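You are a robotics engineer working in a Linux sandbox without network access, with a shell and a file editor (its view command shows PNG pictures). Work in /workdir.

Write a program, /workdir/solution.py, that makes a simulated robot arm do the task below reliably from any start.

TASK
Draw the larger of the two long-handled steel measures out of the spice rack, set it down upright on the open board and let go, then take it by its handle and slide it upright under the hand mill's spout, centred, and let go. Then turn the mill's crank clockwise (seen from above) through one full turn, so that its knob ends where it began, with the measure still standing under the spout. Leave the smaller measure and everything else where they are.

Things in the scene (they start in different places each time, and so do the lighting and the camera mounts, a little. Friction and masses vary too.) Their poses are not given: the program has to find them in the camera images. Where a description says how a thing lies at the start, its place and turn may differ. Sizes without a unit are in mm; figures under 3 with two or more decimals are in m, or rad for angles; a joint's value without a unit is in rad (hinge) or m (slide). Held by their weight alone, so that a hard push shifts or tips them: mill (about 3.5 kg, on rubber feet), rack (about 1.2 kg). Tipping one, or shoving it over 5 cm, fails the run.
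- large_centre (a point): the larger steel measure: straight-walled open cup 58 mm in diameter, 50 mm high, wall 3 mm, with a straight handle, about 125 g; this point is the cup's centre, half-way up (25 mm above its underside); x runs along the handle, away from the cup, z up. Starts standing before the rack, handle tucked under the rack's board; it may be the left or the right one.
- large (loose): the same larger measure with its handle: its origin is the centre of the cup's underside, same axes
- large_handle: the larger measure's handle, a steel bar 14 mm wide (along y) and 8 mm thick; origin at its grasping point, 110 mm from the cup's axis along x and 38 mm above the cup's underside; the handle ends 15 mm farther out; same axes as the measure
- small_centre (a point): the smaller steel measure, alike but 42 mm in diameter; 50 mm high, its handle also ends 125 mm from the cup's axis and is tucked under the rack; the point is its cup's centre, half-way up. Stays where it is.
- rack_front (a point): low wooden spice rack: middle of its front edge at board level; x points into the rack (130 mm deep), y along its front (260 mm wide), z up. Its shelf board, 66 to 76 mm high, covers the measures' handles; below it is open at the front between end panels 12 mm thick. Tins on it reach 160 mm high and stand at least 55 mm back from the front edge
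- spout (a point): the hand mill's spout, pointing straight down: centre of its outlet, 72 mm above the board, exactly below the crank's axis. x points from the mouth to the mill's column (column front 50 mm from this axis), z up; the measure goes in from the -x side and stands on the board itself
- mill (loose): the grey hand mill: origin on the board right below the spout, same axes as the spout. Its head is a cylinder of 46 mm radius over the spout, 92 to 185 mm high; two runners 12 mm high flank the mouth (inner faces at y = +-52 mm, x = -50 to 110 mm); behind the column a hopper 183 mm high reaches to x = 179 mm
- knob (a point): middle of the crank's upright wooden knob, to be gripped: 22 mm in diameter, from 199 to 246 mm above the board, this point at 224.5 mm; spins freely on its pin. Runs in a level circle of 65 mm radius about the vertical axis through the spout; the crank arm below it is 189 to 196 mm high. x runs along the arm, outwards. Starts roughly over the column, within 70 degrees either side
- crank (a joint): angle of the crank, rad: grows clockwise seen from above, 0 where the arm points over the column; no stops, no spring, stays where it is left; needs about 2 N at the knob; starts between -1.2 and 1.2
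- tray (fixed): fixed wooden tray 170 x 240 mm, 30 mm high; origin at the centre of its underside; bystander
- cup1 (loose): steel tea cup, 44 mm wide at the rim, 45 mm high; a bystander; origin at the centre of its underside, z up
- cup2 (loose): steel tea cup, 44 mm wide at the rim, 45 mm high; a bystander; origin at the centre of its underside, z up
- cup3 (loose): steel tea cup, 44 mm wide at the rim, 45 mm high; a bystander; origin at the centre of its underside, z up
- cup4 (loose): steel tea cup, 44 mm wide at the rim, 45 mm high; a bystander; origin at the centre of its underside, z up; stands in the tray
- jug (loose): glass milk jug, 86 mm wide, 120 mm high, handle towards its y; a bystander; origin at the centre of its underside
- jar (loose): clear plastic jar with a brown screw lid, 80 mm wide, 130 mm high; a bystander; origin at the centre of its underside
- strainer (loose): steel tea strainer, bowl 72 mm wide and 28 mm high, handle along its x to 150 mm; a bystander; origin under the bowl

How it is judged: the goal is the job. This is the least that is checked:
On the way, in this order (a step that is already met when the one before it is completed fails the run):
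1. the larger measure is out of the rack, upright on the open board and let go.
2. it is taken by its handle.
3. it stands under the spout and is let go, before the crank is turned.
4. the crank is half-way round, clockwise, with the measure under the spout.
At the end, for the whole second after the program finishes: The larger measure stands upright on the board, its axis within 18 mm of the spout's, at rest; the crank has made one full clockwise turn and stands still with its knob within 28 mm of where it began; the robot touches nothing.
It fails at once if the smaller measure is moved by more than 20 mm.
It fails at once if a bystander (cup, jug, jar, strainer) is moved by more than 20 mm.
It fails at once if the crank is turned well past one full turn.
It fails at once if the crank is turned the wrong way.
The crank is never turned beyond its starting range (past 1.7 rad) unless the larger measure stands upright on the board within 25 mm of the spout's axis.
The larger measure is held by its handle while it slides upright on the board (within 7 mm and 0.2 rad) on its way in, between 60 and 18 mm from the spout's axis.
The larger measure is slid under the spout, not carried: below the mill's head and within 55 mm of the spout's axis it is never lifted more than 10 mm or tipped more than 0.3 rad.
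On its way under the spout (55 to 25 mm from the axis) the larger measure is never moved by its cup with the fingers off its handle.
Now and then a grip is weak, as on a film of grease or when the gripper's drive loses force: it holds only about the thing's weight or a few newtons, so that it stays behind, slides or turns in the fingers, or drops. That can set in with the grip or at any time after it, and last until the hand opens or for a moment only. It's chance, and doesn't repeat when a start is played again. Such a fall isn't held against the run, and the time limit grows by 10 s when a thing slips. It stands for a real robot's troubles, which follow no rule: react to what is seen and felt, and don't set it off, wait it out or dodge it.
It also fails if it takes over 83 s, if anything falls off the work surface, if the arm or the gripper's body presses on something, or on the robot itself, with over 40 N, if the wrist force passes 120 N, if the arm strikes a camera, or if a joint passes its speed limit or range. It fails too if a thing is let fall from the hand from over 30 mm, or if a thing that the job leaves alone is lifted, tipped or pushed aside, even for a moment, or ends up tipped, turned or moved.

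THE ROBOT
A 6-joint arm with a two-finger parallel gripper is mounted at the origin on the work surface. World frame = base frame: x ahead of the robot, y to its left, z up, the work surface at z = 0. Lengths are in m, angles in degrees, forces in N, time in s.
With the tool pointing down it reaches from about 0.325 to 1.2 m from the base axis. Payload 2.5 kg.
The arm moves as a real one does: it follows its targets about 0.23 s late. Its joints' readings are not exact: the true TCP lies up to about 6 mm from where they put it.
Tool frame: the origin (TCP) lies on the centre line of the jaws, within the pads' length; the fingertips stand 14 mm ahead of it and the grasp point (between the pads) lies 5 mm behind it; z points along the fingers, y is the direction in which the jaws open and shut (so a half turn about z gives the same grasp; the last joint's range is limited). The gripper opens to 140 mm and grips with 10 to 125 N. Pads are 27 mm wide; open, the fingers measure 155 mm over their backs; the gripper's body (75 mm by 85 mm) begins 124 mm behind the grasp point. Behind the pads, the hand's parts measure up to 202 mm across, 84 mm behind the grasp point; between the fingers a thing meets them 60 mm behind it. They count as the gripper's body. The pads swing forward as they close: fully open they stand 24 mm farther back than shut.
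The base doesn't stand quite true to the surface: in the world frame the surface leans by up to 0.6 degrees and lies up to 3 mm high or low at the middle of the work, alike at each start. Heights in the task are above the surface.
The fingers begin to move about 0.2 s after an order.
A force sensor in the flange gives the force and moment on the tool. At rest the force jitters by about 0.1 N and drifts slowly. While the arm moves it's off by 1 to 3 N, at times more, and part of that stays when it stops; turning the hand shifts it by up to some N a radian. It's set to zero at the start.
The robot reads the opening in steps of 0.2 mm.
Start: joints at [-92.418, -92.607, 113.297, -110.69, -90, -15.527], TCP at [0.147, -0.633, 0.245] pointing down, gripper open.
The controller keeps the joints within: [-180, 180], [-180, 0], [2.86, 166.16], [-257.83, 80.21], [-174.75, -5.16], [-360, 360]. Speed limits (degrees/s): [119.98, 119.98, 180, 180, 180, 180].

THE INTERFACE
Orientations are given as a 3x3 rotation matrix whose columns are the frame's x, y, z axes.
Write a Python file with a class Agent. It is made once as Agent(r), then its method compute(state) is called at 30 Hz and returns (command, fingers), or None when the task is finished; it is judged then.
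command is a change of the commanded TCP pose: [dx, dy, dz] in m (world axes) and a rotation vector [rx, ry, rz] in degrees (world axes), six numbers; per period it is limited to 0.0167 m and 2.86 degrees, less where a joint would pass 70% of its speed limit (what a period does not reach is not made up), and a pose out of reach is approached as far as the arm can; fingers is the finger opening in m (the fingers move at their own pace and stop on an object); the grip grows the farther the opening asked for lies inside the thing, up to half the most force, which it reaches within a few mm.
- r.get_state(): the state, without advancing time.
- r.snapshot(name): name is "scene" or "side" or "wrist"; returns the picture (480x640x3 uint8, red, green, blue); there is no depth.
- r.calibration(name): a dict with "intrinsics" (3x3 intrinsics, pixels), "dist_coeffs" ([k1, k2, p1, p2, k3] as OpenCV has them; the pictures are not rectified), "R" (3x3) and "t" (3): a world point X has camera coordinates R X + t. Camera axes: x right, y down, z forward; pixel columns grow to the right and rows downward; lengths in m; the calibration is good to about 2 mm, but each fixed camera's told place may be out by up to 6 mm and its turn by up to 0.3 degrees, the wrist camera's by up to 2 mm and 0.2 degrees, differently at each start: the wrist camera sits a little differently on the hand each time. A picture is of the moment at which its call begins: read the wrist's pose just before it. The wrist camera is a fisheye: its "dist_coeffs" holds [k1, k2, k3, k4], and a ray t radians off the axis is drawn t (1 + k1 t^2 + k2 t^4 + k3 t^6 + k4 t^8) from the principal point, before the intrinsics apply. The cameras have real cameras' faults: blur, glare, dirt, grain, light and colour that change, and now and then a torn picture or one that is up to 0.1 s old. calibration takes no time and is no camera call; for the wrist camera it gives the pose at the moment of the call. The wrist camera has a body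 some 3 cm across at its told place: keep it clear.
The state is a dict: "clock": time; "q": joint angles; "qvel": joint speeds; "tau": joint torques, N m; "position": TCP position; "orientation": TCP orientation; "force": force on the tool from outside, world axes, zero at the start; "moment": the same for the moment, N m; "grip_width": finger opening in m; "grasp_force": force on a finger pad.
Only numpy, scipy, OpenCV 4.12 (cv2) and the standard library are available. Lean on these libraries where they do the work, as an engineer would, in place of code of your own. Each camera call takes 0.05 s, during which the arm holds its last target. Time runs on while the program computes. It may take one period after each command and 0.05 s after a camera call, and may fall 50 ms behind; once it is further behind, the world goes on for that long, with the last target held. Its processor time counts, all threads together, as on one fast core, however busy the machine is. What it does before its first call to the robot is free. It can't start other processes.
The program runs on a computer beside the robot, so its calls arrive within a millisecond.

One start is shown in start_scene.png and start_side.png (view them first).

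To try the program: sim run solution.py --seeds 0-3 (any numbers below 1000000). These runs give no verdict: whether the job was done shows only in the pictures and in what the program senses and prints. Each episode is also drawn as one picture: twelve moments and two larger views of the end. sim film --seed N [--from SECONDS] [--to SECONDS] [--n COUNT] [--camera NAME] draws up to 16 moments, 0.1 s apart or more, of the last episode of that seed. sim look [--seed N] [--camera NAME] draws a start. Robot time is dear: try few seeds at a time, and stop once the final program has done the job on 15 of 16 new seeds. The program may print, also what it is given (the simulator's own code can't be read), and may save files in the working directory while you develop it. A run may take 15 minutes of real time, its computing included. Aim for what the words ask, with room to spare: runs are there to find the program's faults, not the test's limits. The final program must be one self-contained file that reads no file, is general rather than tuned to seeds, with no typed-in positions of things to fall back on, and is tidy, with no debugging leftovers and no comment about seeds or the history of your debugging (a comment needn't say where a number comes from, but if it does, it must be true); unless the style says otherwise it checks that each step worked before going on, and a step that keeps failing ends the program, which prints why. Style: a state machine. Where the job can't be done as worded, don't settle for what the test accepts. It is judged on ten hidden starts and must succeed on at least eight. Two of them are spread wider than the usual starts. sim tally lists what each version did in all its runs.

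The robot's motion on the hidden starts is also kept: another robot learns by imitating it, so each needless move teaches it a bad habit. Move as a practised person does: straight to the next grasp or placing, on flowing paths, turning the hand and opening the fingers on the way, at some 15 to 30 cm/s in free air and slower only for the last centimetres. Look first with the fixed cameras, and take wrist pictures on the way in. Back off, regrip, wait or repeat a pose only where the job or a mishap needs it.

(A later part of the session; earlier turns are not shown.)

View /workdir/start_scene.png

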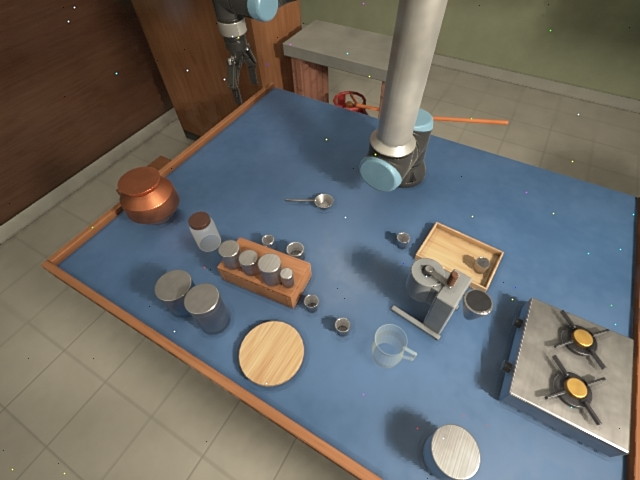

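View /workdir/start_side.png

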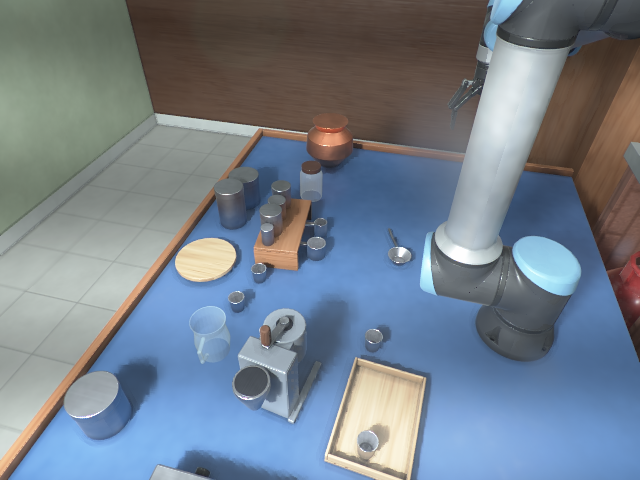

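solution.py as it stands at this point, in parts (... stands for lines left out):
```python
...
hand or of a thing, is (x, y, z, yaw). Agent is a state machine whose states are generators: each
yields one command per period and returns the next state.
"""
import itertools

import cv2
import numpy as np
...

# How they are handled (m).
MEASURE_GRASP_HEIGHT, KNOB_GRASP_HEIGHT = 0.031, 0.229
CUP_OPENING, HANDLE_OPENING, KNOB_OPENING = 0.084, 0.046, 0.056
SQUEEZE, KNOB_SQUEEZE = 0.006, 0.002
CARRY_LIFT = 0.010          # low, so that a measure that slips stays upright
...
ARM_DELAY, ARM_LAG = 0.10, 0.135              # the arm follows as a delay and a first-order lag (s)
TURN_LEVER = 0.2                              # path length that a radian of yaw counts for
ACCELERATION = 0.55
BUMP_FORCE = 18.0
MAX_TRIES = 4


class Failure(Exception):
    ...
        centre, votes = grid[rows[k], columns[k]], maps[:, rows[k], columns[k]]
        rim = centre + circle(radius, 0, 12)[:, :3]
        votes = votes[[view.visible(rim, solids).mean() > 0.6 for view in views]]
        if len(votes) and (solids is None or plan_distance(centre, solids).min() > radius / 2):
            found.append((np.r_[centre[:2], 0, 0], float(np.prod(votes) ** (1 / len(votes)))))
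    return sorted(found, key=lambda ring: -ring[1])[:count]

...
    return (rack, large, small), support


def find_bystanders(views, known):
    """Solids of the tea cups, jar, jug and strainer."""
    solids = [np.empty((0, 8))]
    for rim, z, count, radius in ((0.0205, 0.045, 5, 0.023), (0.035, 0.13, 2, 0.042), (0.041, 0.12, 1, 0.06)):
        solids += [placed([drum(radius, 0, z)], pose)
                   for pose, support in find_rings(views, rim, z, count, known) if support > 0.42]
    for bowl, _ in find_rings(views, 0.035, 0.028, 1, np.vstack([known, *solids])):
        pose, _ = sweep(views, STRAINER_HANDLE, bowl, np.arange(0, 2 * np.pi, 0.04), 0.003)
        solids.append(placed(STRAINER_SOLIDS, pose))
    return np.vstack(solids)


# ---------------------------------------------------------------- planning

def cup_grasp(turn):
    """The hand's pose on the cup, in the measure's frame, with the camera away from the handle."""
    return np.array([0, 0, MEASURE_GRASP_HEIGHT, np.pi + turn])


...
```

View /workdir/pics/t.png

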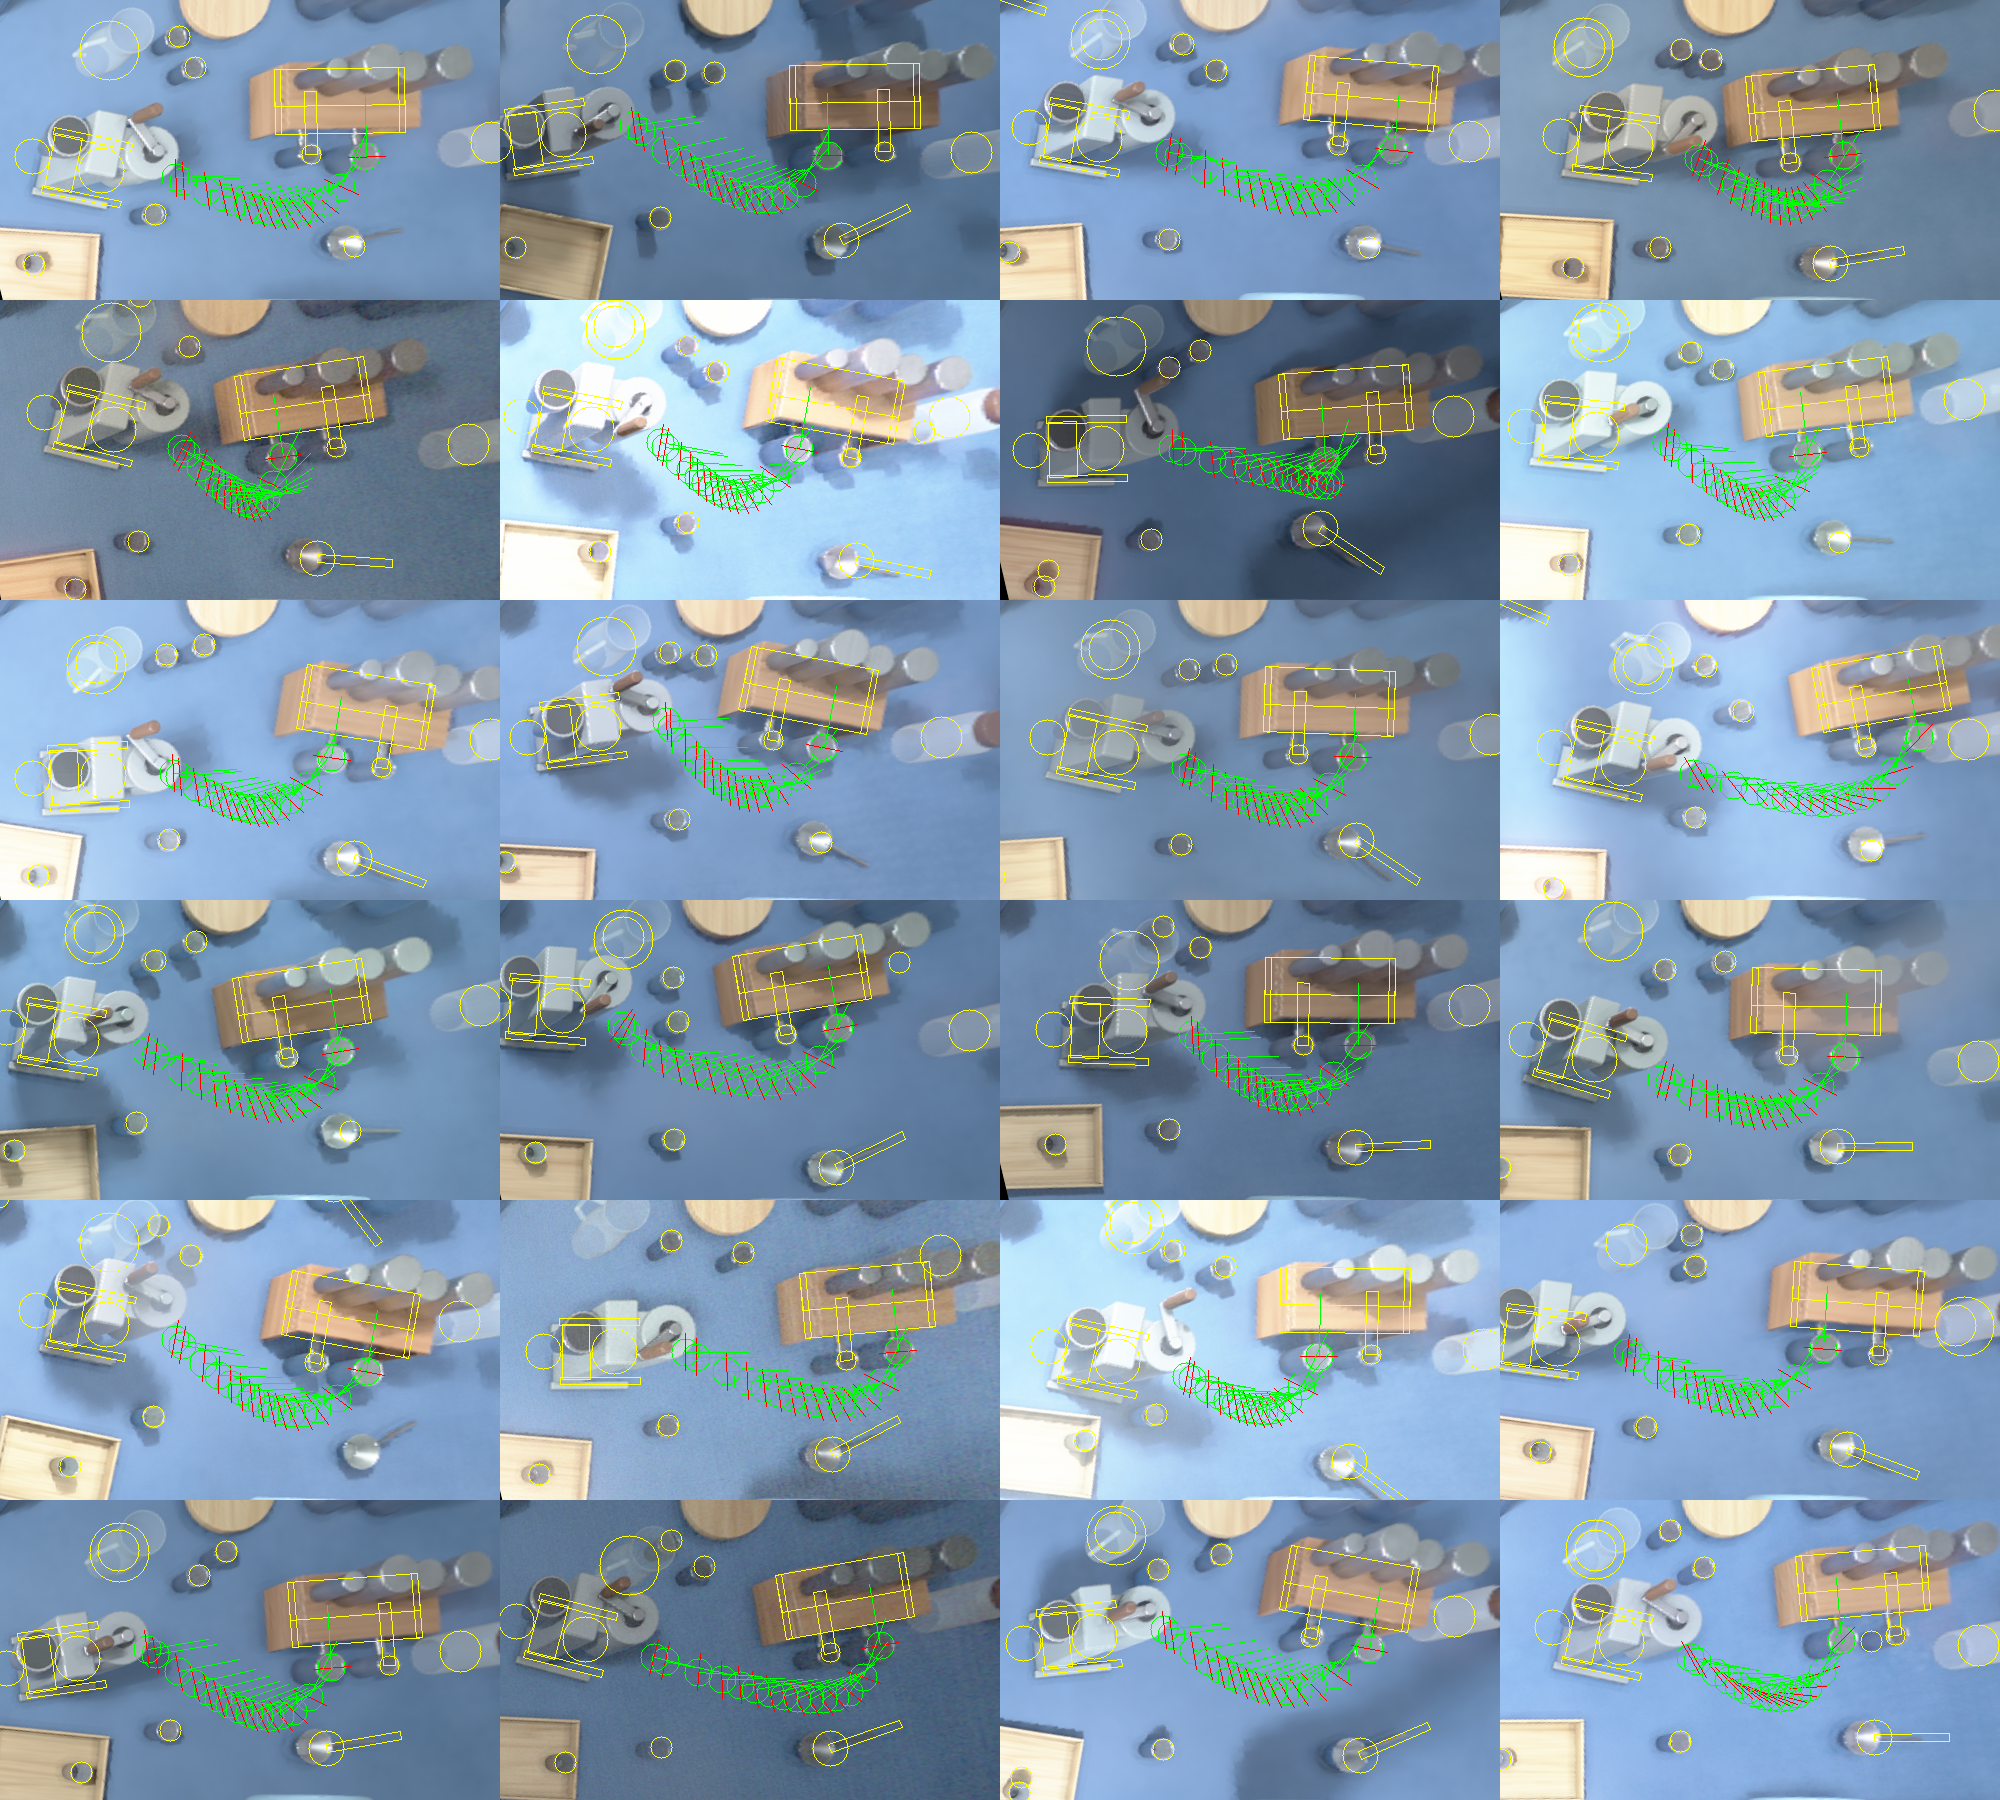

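```bash
cd /workdir; python3 - <<'E'
s=open('solution.py').read()
a=s.index('def find_bystanders'); b=s.index('# ---------------------------------------------------------------- planning')
s=s[:a]+'''def find_bystanders(views, known):
    """Solids of the strainer, tea cups, jar and jug, given the solids of the other things."""
    strainers = []
    for bowl, rim in find_rings(views, 0.035, 0.028, 4, known):
        pose, handle = sweep(views, STRAINER_HANDLE, bowl, np.arange(0, 2 * np.pi, 0.04), 0.003, known)
        strainers.append((rim + handle, pose))
    solids = np.empty((0, 8))
    if strainers:
        solids = placed(STRAINER_SOLIDS, max(strainers, key=lambda found: found[0])[1])
    for rim, z, count, radius in ((0.0205, 0.045, 4, 0.023), (0.035, 0.13, 2, 0.041), (0.041, 0.12, 1, 0.055)):
        for pose, support in find_rings(views, rim, z, count, np.vstack([known, solids])):
            if support > 0.35:
                solids = np.vstack([solids, placed([drum(radius, 0, z)], pose)])
    return solids


'''+s[b:]
s=s.replace('''        if len(votes) and (solids is None or plan_distance(centre, solids).min() > radius / 2):
            found.append((np.r_[centre[:2], 0, 0], float(np.prod(votes) ** (1 / len(votes)))))''','''        if len(votes) and (solids is None or plan_distance(centre, solids).min() > 0.8 * radius):
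            doubt = 0.7 ** (len(views) - len(votes))
            found.append((np.r_[centre[:2], 0, 0], doubt * float(np.prod(votes) ** (1 / len(votes)))))''')
s=s.replace("CUP_OPENING, HANDLE_OPENING, KNOB_OPENING = 0.084, 0.046, 0.056","CUP_OPENING, HANDLE_OPENING, KNOB_OPENING = 0.080, 0.046, 0.052")
s=s.replace("MAX_TRIES = 4\n","MAX_TRIES = 5\nSEEN = 0.42                                   # edge support at which a fit is believed\n")
s+='''

# ---------------------------------------------------------------- the robot

class Arm:
    """Moves and senses. The moving methods are generators that yield one command per period."""

    def __init__(self, robot):
        self.robot = robot
        state = robot.get_state()
        axes = state["orientation"]
        self.commanded = np.r_[state["position"], np.arctan2(axes[1, 0], axes[0, 0])]
        self.opening = state["grip_width"]
        self.forces = collections.deque([state["force"]], maxlen=4)

    def read(self, key):
        return self.robot.get_state()[key]

    def pose(self, state=None):
        """The hand's measured pose; its yaw counts whole turns as the commanded one does."""
        state = state or self.robot.get_state()
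        yaw = np.arctan2(state["orientation"][1, 0], state["orientation"][0, 0])
        return np.r_[state["position"], self.commanded[3] + wrap(yaw - self.commanded[3])]

    def force(self):
        return np.mean(self.forces, axis=0)

    def wrist_view(self):
        state, calibration = self.robot.get_state(), self.robot.calibration("wrist")
        return View(self.robot.snapshot("wrist"), calibration, state)

    def fixed_views(self):
        return [View(np.mean([self.robot.snapshot(name) for _ in range(2)], axis=0), self.robot.calibration(name))
                for name in ("scene", "side")]

    def step(self, target):
        change = target - self.commanded
        change /= max(1, np.linalg.norm(change[:3]) / MAX_STEP, abs(change[3]) / MAX_TURN)
        self.commanded = self.commanded + change
        yield np.r_[change[:3], 0, 0, np.degrees(change[3])], self.opening
        self.forces.append(self.read("force"))

    def hold(self, seconds, target=None):
        target = self.commanded if target is None else target
        until = self.read("clock") + seconds
        while self.read("clock") < until:
            yield from self.step(target)

    def follow(self, path, speed, end_speed=0.06, look=None, feel=None, offset=None, interval=0.2):
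        """Move along the path, leading it by the arm's lag.

        look() is called at intervals and feel() every period; either may raise a Mishap, and the
        arm then stops. offset() gives a correction to the path, which is blended in.
        """
        times, poses, velocities = timetable(path, speed, end_speed)
        targets = poses + ARM_LAG * velocities
        rest, shift = self.force(), np.zeros(4)
        now = last_look = self.read("clock")
        elapsed = 0.0
        try:
            while elapsed < times[-1]:
                if look and now - last_look > interval:
                    last_look = now
                    look()
                passed, now = self.read("clock") - now, self.read("clock")
                elapsed += np.clip(passed, PERIOD, 0.1)
                if offset:
                    shift += 0.3 * (offset() - shift)
                yield from self.step(targets[min(np.searchsorted(times, elapsed), len(times) - 1)] + shift)
                if np.linalg.norm(self.force() - rest) > BUMP_FORCE:
                    raise Mishap("the hand met something")
                if feel:
                    feel()
        except Mishap:
            yield from self.hold(0.3, self.pose())
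            raise

    def move(self, *points, speed=0.2, **options):
        yield from self.follow(spline([self.commanded, *points]), speed, **options)

    def grip(self, width, squeeze):
        """Close the fingers; True if they stop on a thing of that width."""
        self.opening = width - squeeze
        until = self.read("clock") + 1.2
        before = np.inf
        while self.read("clock") < until:
            yield from self.step(self.commanded)
            state = self.robot.get_state()
            if abs(state["grip_width"] - before) < 0.0003 and self.holds(width):
                return True
            before = state["grip_width"]
        return False

    def holds(self, width):
        state = self.robot.get_state()
        return abs(state["grip_width"] - width) < 0.003 and state["grasp_force"] > 0.3

    def release(self, opening):
        self.opening = opening
        until = self.read("clock") + 1.5
        while self.read("grip_width") < opening - 0.006:
            if self.read("clock") > until:
                raise Failure("the fingers do not open")
            yield from self.step(self.commanded)

    def lower_to_contact(self, lowest):
        """Creep down until what the hand holds meets the board."""
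        rest = self.force()[2]
        while self.commanded[2] > lowest:
            yield from self.step(raised(self.commanded, -0.02 * PERIOD))
            if self.forces[-1][2] - rest > 2.5:
                yield from self.step(self.pose())
                return


class SlipWatch:
    """Raises a Mishap when two wrist pictures running show the held thing shifted in the hand."""

    def __init__(self, arm, outline, pose, limits, solids=None):
        self.arm, self.outline, self.limits, self.solids = arm, outline, np.array(limits), solids
        self.start = self.in_hand = relative(arm.pose(), pose)
        self.strikes = 0

    def __call__(self):
        view = self.arm.wrist_view()
        hand = self.arm.pose(view.state)
        reach = (0.01, 0.01, 0, 2 * self.limits[1] if np.isfinite(self.limits[1]) else 0)
        pose, support = fit([view], self.outline, compose(hand, self.in_hand), reach, self.solids)
        if support < SEEN:
            return
        self.in_hand = relative(hand, pose)
        moved = self.in_hand - self.start
        shifted = ([np.hypot(*moved[:2]), abs(wrap(moved[3]))] > self.limits).any()
        self.strikes = self.strikes + 1 if shifted else 0
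        if self.strikes == 2:
            raise Mishap("it shifted in the fingers")


class Agent:
    def __init__(self, robot):
        self.arm = Arm(robot)
        self.mill = self.rack = self.measure = self.solids = None
        self.grasp = None           # the hand's pose on the cup, in the measure's frame
        self.crank = None           # world yaw of the crank's arm, counting whole turns
        self.crank_goal = None
        self.mill_sightings, self.crank_sightings = [], []
        self.sideways_error = 0.0   # of the wrist camera, along the jaws
        self.set_down = False
        self.setbacks = collections.Counter()
        self.machine = self.run()

    def compute(self, state):
        return next(self.machine, None)

    def run(self):
        state = self.survey
        try:
            while state:
                state = yield from state()
            print("done: the measure is under the spout and the crank has made its turn")
        except Failure as failure:
            print(f"giving up in {state.__name__}: {failure}")

    def setback(self, step, reason):
        """Count a failed attempt at a step; too many end the program."""
        self.setbacks[step] += 1
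        print(f"{self.arm.read('clock'):.1f} s, {step}: {reason}")
        if self.setbacks[step] >= MAX_TRIES:
            raise Failure(f"{step} failed {MAX_TRIES} times; the last time, {reason}")

    # ------------------------------------------------------------ looking

    def occluders(self):
        return np.vstack([placed(RACK_SOLIDS, self.rack), placed(MILL_SOLIDS, self.mill)])

    def see_measure(self, view, reach=0.012):
        """The measure's pose near where it is thought to be, or None."""
        start = self.measure
        if reach > 0.012:
            start, _ = sweep([view], MEASURE, start, np.arange(-0.48, 0.5, 0.06), reach, self.occluders())
        pose, support = fit([view], MEASURE, start, (0.012, 0.012, 0, 0.2), self.occluders(), n=6)
        return pose if support > SEEN else None

    def update_measure(self, reach=0.012):
        """Look at the measure with the arm at rest; True if it is seen."""
        for _ in range(3):
            view = self.arm.wrist_view()
            pose = self.see_measure(view, reach)
            if pose is not None:
                self.measure = pose
                return True
        return False

    def see_mill(self, view):
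        """The mill's pose in this picture, or None."""
        solids = placed(MILL_SOLIDS, self.mill)
        pose, support = fit([view], MILL, self.mill, (0.01, 0.01, 0.008, 0.04), solids, n=3)
        return pose if support > SEEN else None

    def update_mill(self):
        """Refine the mill's pose and the crank's angle with the arm at rest."""
        view = self.arm.wrist_view()
        pose = self.see_mill(view)
        if pose is not None:
            self.mill_sightings.append(pose)
            self.mill = np.median(self.mill_sightings, axis=0)
            self.measure[2] = self.mill[2]
            self.update_crank(view, pose, 0.15)

    def update_crank(self, view, mill, reach):
        start, _ = sweep([view], CRANK, np.r_[mill[:3], self.crank], np.arange(-reach, reach, 0.05))
        pose, support = fit([view], CRANK, start, (0, 0, 0, 0.06))
        if support > SEEN:
            self.crank_sightings.append(pose[3])
            self.crank = float(np.median(self.crank_sightings))

    def look_at_crank(self):
        view = self.arm.wrist_view()
        mill = self.see_mill(view)
        if mill is not None:
            self.update_crank(view, mill, 0.1)

    def find_crank_again(self):
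        """Measure the crank's angle afresh after it has moved; True if it is seen."""
        self.crank_sightings = []
        for _ in range(4):
            view = self.arm.wrist_view()
            mill = self.see_mill(view)
            self.update_crank(view, self.mill if mill is None else mill, 0.9)
            if len(self.crank_sightings) > 1 and np.ptp(self.crank_sightings[-2:]) < 0.05:
                self.crank = float(np.mean(self.crank_sightings[-2:]))
                return True
        return False

    def knob_grasp(self):
        knob = self.mill[:2] + CRANK_RADIUS * heading(self.crank)
        pose = np.r_[knob, self.mill[2] + KNOB_GRASP_HEIGHT, self.arm.commanded[3]]
        return compose(pose, [0, -self.sideways_error, 0, 0])

    def hand_at(self, grasp):
        """The hand's pose for a grasp on the measure, by the shorter turn."""
        pose = compose(self.measure, grasp)
        pose[3] = self.arm.commanded[3] + wrap(pose[3] - self.arm.commanded[3])
        return pose

    def feel_for(self, width):
        def feel():
            if not self.arm.holds(width):
                raise Mishap("it slipped from the fingers")
        return feel

    # ------------------------------------------------------------ states

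    def survey(self):
        """Find everything with the fixed cameras."""
        views = self.arm.fixed_views()
        (self.mill, mill_support), (found, rack_support) = find_mill(views), find_rack(views)
        if min(mill_support, rack_support) < 0.35:
            self.setback("the survey", "the mill or the rack with its measures is not seen")
            yield from self.arm.hold(0.2)
            return self.survey
        self.rack, self.measure, small = found
        self.crank = sweep(views, CRANK, self.mill, np.arange(-1.4, 1.4, 0.04), 0.003)[0][3]
        self.solids = np.vstack([placed(RACK_SOLIDS, self.rack), placed(SMALL_SOLIDS, small)])
        known = np.vstack([self.solids, placed(MILL_SOLIDS, self.mill),
                           placed([drum(CUP_RADIUS, 0, CUP_HEIGHT)], self.measure)])
        self.solids = np.vstack([self.solids, find_bystanders(views, known)])
        return self.reach_cup

    def reach_cup(self):
        """Bring the open fingers down round the cup, correcting the aim with wrist pictures."""
        arm, expected, sightings = self.arm, self.measure, []
        self.grasp = choose_cup_grasp(expected, np.vstack([self.solids, placed(MILL_SOLIDS, self.mill)]))
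        goal, start = self.hand_at(self.grasp), arm.commanded
        first_visit = not self.setbacks["drawing out"]
        if first_visit:     # turn the way that leaves the last joint room for the swing to the mill
            goal[3] = start[3] + wrap(goal[3] - start[3] + 1.5) - 1.5
        arm.opening = CUP_OPENING

        def look():
            hand = arm.pose()
            if np.linalg.norm(hand[:2] - goal[:2]) > 0.05 or hand[2] < goal[2] + 0.035:
                return
            pose = self.see_measure(arm.wrist_view())
            if pose is not None:
                sightings.append(pose)
                self.measure = np.median(sightings[-3:], axis=0)
            elif not sightings and hand[2] < goal[2] + 0.07:
                raise Mishap("the cup is not where it was seen")

        try:
            if start[2] < 0.1:
                yield from arm.move(goal, speed=0.1)
            else:
                over = np.r_[goal[:2], min(start[2], 0.21), goal[3]]
                halfway = np.r_[(start[:3] + over[:3]) / 2, start[3] + 0.7 * (goal[3] - start[3])]
                yield from arm.move(halfway, over, (over + goal) / 2, goal, speed=0.27, look=look, interval=0.1,
                                    offset=lambda: self.measure - expected)
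        except Mishap as mishap:
            self.setback("drawing out", mishap)
            return self.search_measure
        if first_visit:     # the fixed cameras' error is much the same for all things
            error = (self.measure - expected) * [1, 1, 0, 0]
            self.solids[:, :2] += error[:2]
            self.rack, self.mill = self.rack + error, self.mill + error
        return self.draw_out

    def draw_out(self):
        """Grip the cup, draw the measure out, swing it before the mill and set it down."""
        arm = self.arm
        arm.opening = 2 * CUP_RADIUS - SQUEEZE
        yield from arm.step(arm.commanded)
        path, room = plan_carry(self.measure, self.grasp, self.rack, self.mill, self.solids)
        if room < 0.002:
            raise Failure("there is no clear way from the rack to the mill")
        if not (yield from arm.grip(2 * CUP_RADIUS, SQUEEZE)):
            self.setback("drawing out", "the fingers did not close on the cup")
            return self.regain_measure
        self.update_measure()
        watch = SlipWatch(arm, MEASURE, self.measure, (0.008, 0.15), self.occluders())
        standing = arm.commanded[2]
        route = compose(path, self.grasp)
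        route += np.outer(np.linspace(1, 0, len(route)), arm.commanded - route[0] + [0, 0, CARRY_LIFT, 0]) * [1, 1, 0, 0]
        route[:, 2:] += arm.commanded[2:] - route[0, 2:] + [CARRY_LIFT, 0]
        along = arc_length(route)
        route[:, 2] -= CARRY_LIFT * np.exp(-along / 0.012) + (CARRY_LIFT - 0.004) * np.exp((along - along[-1]) / 0.02)
        try:
            yield from arm.follow(route, 0.22, look=watch, feel=self.feel_for(2 * CUP_RADIUS))
            arrived = True
        except Mishap as mishap:
            self.setback("drawing out", mishap)
            arrived = False
        if arm.holds(2 * CUP_RADIUS):
            yield from arm.lower_to_contact(standing - 0.008)
        self.measure = compose(arm.pose(), watch.in_hand) * [1, 1, 0, 1]
        return self.let_go_of_cup if arrived else self.regain_measure

    def let_go_of_cup(self):
        """Open the fingers and check that the measure stands where it was put."""
        self.arm.opening = CUP_OPENING
        yield from self.arm.step(self.arm.commanded)
        for _ in range(2):
            self.update_mill()
        yield from self.arm.release(CUP_OPENING)
        if not self.update_measure() or abs(wrap(self.hand_at(self.grasp)[3] - self.arm.commanded[3])) > 0.2:
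            self.setback("drawing out", "the measure does not stand as it was put down")
            return self.regain_measure
        self.set_down = True
        return self.reach_handle

    def regain_measure(self):
        """After a mishap: let go, and take the measure again at once if it is still between the fingers."""
        arm = self.arm
        yield from arm.release(HANDLE_OPENING if self.set_down else CUP_OPENING)
        yield from arm.hold(0.15)
        if self.update_measure(0.03):
            away = relative(arm.commanded, self.hand_at(HANDLE_HOLD if self.set_down else self.grasp))
            if abs(away[0]) < 0.04 and abs(away[1]) < 0.012:
                return self.reach_handle if self.set_down else self.reach_cup
        return self.search_measure

    def search_measure(self):
        """Rise clear and look for the measure all round."""
        arm = self.arm
        yield from arm.release(max(arm.opening, HANDLE_OPENING))
        if arm.commanded[2] < 0.17:
            yield from self.go(np.r_[arm.commanded[:2], 0.18, arm.commanded[3]])
        yield from arm.hold(0.15)
        view, fits = arm.wrist_view(), []
        rims = [rim for views in ([view], arm.fixed_views()) for rim, _ in find_rings(views, 0.0275, CUP_HEIGHT, 3)]
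        for rim in [*rims, self.measure]:
            if np.linalg.norm(rim[:2] - self.measure[:2]) < 0.2:
                start, _ = sweep([view], MEASURE, np.r_[rim[:2], self.measure[2:]], np.arange(-np.pi, np.pi, 0.08),
                                 0.009, self.occluders())
                fits.append(fit([view], MEASURE, start, (0.004, 0.004, 0, 0.08), self.occluders()))
        pose, support = max(fits, key=lambda found: found[1])
        if support < SEEN:
            self.setback("finding the measure", "it is not seen standing upright")
            return self.search_measure
        self.measure = pose
        return self.reach_handle if self.set_down else self.reach_cup

    def go(self, *points):
        """A move in free air, where nothing should be met."""
        try:
            yield from self.arm.move(*points, end_speed=0.2)
        except Mishap as mishap:
            raise Failure(mishap)

    def reach_handle(self):
        """Run the open fingers along the measure to its handle, or come down on it from above."""
        arm = self.arm
        goal, start = self.hand_at(HANDLE_HOLD), arm.commanded
        goal[2] = self.mill[2] + MEASURE_GRASP_HEIGHT

        def narrow():
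            if np.linalg.norm(arm.pose()[:2] - self.measure[:2]) > CUP_RADIUS:
                arm.opening = HANDLE_OPENING

        via = []
        if start[2] > 0.1:
            via = [np.r_[goal[:2], start[2], goal[3]], raised(goal, 0.07)]
        elif abs(goal[3] - start[3]) > 0.15:
            via = [np.r_[start[:3], goal[3]]] * 2
        try:
            yield from arm.move(*via, goal, feel=narrow, end_speed=0.1)
        except Mishap as mishap:
            self.setback("sliding in", mishap)
            return self.search_measure
        return self.slide_in

    def slide_in(self):
        """Grip the handle and slide the measure along the board to the spout."""
        arm = self.arm
        arm.opening = HANDLE_WIDTH - SQUEEZE
        yield from arm.hold(0.12)
        self.update_mill()
        if not ((yield from arm.grip(HANDLE_WIDTH, SQUEEZE)) and self.update_measure()):
            self.setback("sliding in", "the fingers did not close on the handle")
            return self.regain_measure
        if not self.mill_sightings:
            self.setback("sliding in", "the wrist camera does not see the mill")
            return self.slide_in
        hold = relative(self.measure, arm.commanded)
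        self.sideways_error = float(np.clip(hold[1], -0.003, 0.003))
        route = compose(slide_path(self.measure, self.mill), hold)
        route += arm.commanded - route[0]
        watch = SlipWatch(arm, MEASURE, self.measure, (0.007, 0.07), self.occluders())
        try:
            yield from arm.follow(route, 0.13, 0.05, look=watch, feel=self.feel_for(HANDLE_WIDTH))
            arrived = True
        except Mishap as mishap:
            self.setback("sliding in", mishap)
            arrived = False
        self.measure = compose(arm.commanded, watch.in_hand)
        return self.let_go_of_handle if arrived else self.regain_measure

    def let_go_of_handle(self):
        """Open the fingers and check that the measure stands centred under the spout."""
        arm = self.arm
        arm.opening = KNOB_OPENING
        yield from arm.hold(0.12)
        self.update_mill()
        yield from arm.release(KNOB_OPENING)
        if not self.update_measure():
            self.setback("sliding in", "the measure is not seen under the spout")
            return self.regain_measure
        miss = np.linalg.norm(self.measure[:2] - self.mill[:2])
        if miss > 0.009:
            self.setback("sliding in", f"the measure stands {1000 * miss:.0f} mm from the spout's axis")
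            return self.reach_handle
        return self.reach_knob

    def reach_knob(self):
        """Rise past the mill's head and come down on the knob, checking its place on the way."""
        arm = self.arm
        goal, start = self.knob_grasp(), arm.commanded
        away = relative(start, goal)
        top = raised(goal, 0.06)
        try:
            if start[2] < 0.1:
                side = np.r_[start[:2], top[2], start[3]]
                yield from arm.move((start + side) / 2, raised(side, -0.02), raised((side + top) / 2, 0.01), top, goal,
                                    speed=0.27, look=self.look_at_crank, offset=lambda: self.knob_grasp() - goal)
            elif abs(away[1]) < 0.012:
                yield from arm.move(goal, speed=0.1)
            else:
                side = np.r_[start[:2], top[2], start[3]]
                yield from arm.move(side, side, top, top, goal)
        except Mishap as mishap:
            self.setback("cranking", mishap)
            yield from self.go(raised(arm.commanded, 0.05))
            return self.let_go_of_knob
        if self.crank_goal is None:
            self.crank_goal = self.crank - 2 * np.pi
        return self.turn_crank

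    def turn_crank(self):
        """Grip the knob and lead it round clockwise, giving way to radial and vertical force."""
        arm = self.arm
        yield from arm.hold(0.1)
        rest = arm.force()
        if not (yield from arm.grip(KNOB_WIDTH, KNOB_SQUEEZE)):
            self.setback("cranking", "the fingers did not close on the knob")
            return self.let_go_of_knob
        centre = arm.commanded[:2] - CRANK_RADIUS * heading(self.crank)
        route = np.tile(arm.commanded, (400, 1))
        route[:, :2] = centre + CRANK_RADIUS * heading(np.linspace(self.crank, self.crank_goal, len(route))).T
        give = np.zeros(4)

        def feel():
            dx, dy = arm.pose()[:2] - centre - give[:2]
            self.crank += wrap(np.arctan2(dy, dx) - self.crank)
            push, outward = arm.forces[-1] - rest, heading(self.crank)
            radial, vertical = (np.sign(f) * max(abs(f) - 1.5, 0) for f in (push[:2] @ outward, push[2]))
            give[:3] += CRANK_GIVE * PERIOD * np.r_[radial * outward, vertical]
            if not arm.holds(KNOB_WIDTH):
                raise Mishap("the knob slipped from the fingers")

        try:
            yield from arm.follow(route, 0.09, feel=feel, offset=lambda: give)
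        except Mishap as mishap:
            self.setback("cranking", mishap)
        return self.let_go_of_knob

    def let_go_of_knob(self):
        """Open the fingers and see how far the crank has come."""
        yield from self.arm.release(KNOB_OPENING)
        if not self.find_crank_again():
            self.setback("cranking", "the crank is not seen")
            yield from self.go(raised(self.arm.commanded, 0.04))
            return self.let_go_of_knob
        if self.crank_goal is None:
            return self.reach_knob
        short = self.crank - self.crank_goal
        if short < -0.3:
            raise Failure(f"the crank went {np.degrees(-short):.0f} degrees past the full turn")
        if short > 0.1:
            self.setback("finishing the turn", f"{np.degrees(short):.0f} degrees are left")
            return self.reach_knob
        return self.withdraw

    def withdraw(self):
        yield from self.go(raised(self.arm.commanded, 0.06))
'''
s=s.replace("import itertools\n","import collections\nimport itertools\n")
s=s.replace("BUMP_FORCE = 18.0\n","BUMP_FORCE = 18.0\nCRANK_GIVE = 0.0003                           # m/s per N\n")
open('solution.py','w').write(s)
E
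cat > dev/mk.py <<'E'
# builds dev/dbg.py = solution + logging
import sys
s=open('/workdir/solution.py').read()
s+='''

import pickle,os,time
_LOG=dict(ticks=[],pics=[],fits=[],states=[])
_fit=fit
def fit(views,outline,pose,reach,solids=None,n=4):
    o=_fit(views,outline,pose,reach,solids,n)
    if views[0].state is not None:
        name=[k for k in ('MILL','MEASURE','CRANK','KNOB','KNOB_TOP','RACK','HANDLE') if globals().get(k) is outline]
        _LOG['fits'].append((len(_LOG['pics'])-1,name[0] if name else '?',o[0].copy(),o[1],np.array(pose),solids))
    return o
class _R:
    def __init__(s,r): s.r=r; s.get_state=r.get_state; s.calibration=r.calibration
    def snapshot(s,n):
        st=s.r.get_state(); c=s.r.calibration(n); im=s.r.snapshot(n); _LOG['pics'].append((n,st,c,im)); return im
_A=Agent
class Agent(_A):
    def __init__(s,r):
        s._r=r; _A.__init__(s,_R(r)); s._last=None
    def compute(s,st):
        try: o=_A.compute(s,st)
        except Exception:
            import traceback; print(traceback.format_exc()); o=None
        g=s.machine.gi_yieldfrom; name=g.gi_code.co_name if g else None
        if name!=s._last: _LOG['states'].append((st['clock'],name)); s._last=name
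        _LOG['ticks'].append((st,s.arm.commanded.copy(),s.arm.opening,name,s.crank))
        if o is None:
            print(' '.join('%s@%.1f'%(n,t) for t,n in _LOG['states']))
            for n in ('scene','side','wrist'): s.arm.robot.snapshot(n)
            _LOG['end']={k:getattr(s,k) for k in ('mill','measure','rack','solids','crank','crank_goal','sideways_error')}
            if s.crank_goal is not None: print('miss mm',np.round(1000*relative(s.mill,s.measure)[:2],1),'turn deg %.1f'%np.degrees(s.crank_goal+2*np.pi-s.crank),'side %.1f'%(1000*s.sideways_error))
            f='/workdir/data/tmp_%d_%d.pkl'%(time.time()*1000,os.getpid()); pickle.dump(_LOG,open(f,'wb')); print('SAVED',f)
        return o
'''
if len(sys.argv)>1: s+=open(sys.argv[1]).read()
open('/workdir/dev/dbg.py','w').write(s)
E
OMP_NUM_THREADS=1 OPENBLAS_NUM_THREADS=1 python3 dev/t1.py | cut -c1-120
```

View /workdir/pics/t.png

```text
0 1.07 0.64 [-0.048 -0.052] [-0.041  0.058] 9 turn 0 room 0.014 zmax 0.010 [-0.147 -0.015  0.01  -2.929] 1.25 0.21
1 0.99 0.77 [-0.051  0.055] [-0.045 -0.057] 9 turn 0 room 0.014 zmax 0.010 [-1.41e-01  2.00e-03  1.00e-02 -3.14e+00] 1.2
2 1.17 0.74 [-0.045 -0.056] [-0.045  0.057] 9 turn 0 room 0.014 zmax 0.010 [-1.420e-01  1.000e-03  1.000e-02 -3.127e+00]
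3 1.09 0.83 [-0.045 -0.05 ] [-0.05   0.056] 9 turn 0 room 0.014 zmax 0.010 [-0.139  0.007  0.01   2.892] 1.15 0.28
4 1.02 0.69 [-0.044  0.059] [-0.042 -0.05 ] 9 turn 0 room 0.014 zmax 0.010 [-0.141  0.007  0.01   2.893] 1.19 0.23
5 0.96 0.78 [-0.043  0.055] [-0.041 -0.052] 9 turn 0 room 0.014 zmax 0.010 [-1.410e-01  1.000e-03  1.000e-02 -3.131e+00]
6 1.02 0.75 [-0.049  0.049] [-0.044 -0.054] 9 turn 0 room 0.014 zmax 0.010 [-1.420e-01  1.000e-03  1.000e-02  3.136e+00]
7 1.23 0.73 [-0.045  0.051] [-0.044 -0.052] 9 turn 0 room 0.014 zmax 0.010 [-1.410e-01  2.000e-03  1.000e-02 -3.132e+00]
8 1.13 0.68 [-0.047  0.051] [-0.05  -0.051] 9 turn 0 room 0.014 zmax 0.010 [-1.41e-01  1.00e-03  1.00e-02 -3.13e+00] 1.0
9 1.14 0.89 [-0.042 -0.052] [-0.047  0.051] 9 turn 0 room 0.014 zmax 0.010 [-0.138  0.004  0.01   3.067] 1.16 0.31
10 1.12 0.70 [-0.044 -0.051] [-0.042  0.059] 9 turn 0 room 0.014 zmax 0.010 [-1.410e-01  1.000e-03  1.000e-02 -3.126e+00
11 1.17 0.78 [-0.045 -0.057] [-0.046  0.05 ] 9 turn 30 room 0.014 zmax 0.010 [-0.141 -0.012  0.01  -3.035] 1.17 0.27
12 1.19 0.95 [-0.048 -0.06 ] [-0.044  0.046] 9 turn 0 room 0.014 zmax 0.010 [-1.420e-01  1.000e-03  1.000e-02 -3.132e+00
13 1.24 0.98 [-0.047 -0.056] [-0.042  0.05 ] 9 turn 0 room 0.012 zmax 0.010 [-0.119  0.02   0.01   2.603] 1.18 0.26
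14 0.98 0.74 [-0.045 -0.056] [-0.046  0.054] 9 turn 0 room 0.014 zmax 0.010 [-1.370e-01  2.000e-03  1.000e-02 -3.052e+00
15 1.12 0.86 [-0.044 -0.06 ] [-0.044  0.055] 9 turn 0 room 0.014 zmax 0.010 [-0.141  0.     0.01  -3.122] 1.15 0.11
16 1.10 0.63 [-0.042 -0.052] [-0.044  0.055] 9 turn 0 room 0.014 zmax 0.010 [-1.410e-01  2.000e-03  1.000e-02 -3.133e+00
17 1.05 0.58 [-0.044 -0.051] [-0.052  0.052] 9 turn 0 room 0.014 zmax 0.010 [-1.420e-01  2.000e-03  1.000e-02  3.133e+00
18 1.02 0.84 [-0.048  0.05 ] [-0.042 -0.054] 9 turn 0 room 0.014 zmax 0.010 [-1.410e-01  1.000e-03  1.000e-02 -3.123e+00
19 1.17 0.69 [-0.041  0.061] [-0.045 -0.05 ] 9 turn 0 room 0.014 zmax 0.010 [-1.410e-01  1.000e-03  1.000e-02 -3.131e+00
20 1.15 0.77 [-0.047  0.055] [-0.05 -0.06] 9 turn 0 room 0.014 zmax 0.010 [-1.410e-01  2.000e-03  1.000e-02 -3.141e+00] 
21 0.95 0.58 [-0.045 -0.052] [-0.042  0.049] 9 turn 0 room 0.014 zmax 0.010 [-0.142  0.     0.01  -3.124] 0.99 0.23
22 1.14 0.89 [-0.047 -0.06 ] [-0.045  0.06 ] 9 turn 0 room 0.014 zmax 0.010 [-1.410e-01  2.000e-03  1.000e-02 -3.137e+00
23 1.13 0.80 [-0.046  0.053] [-0.045 -0.055] 9 turn 0 room 0.014 zmax 0.010 [-1.410e-01  1.000e-03  1.000e-02 -3.125e+00
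```

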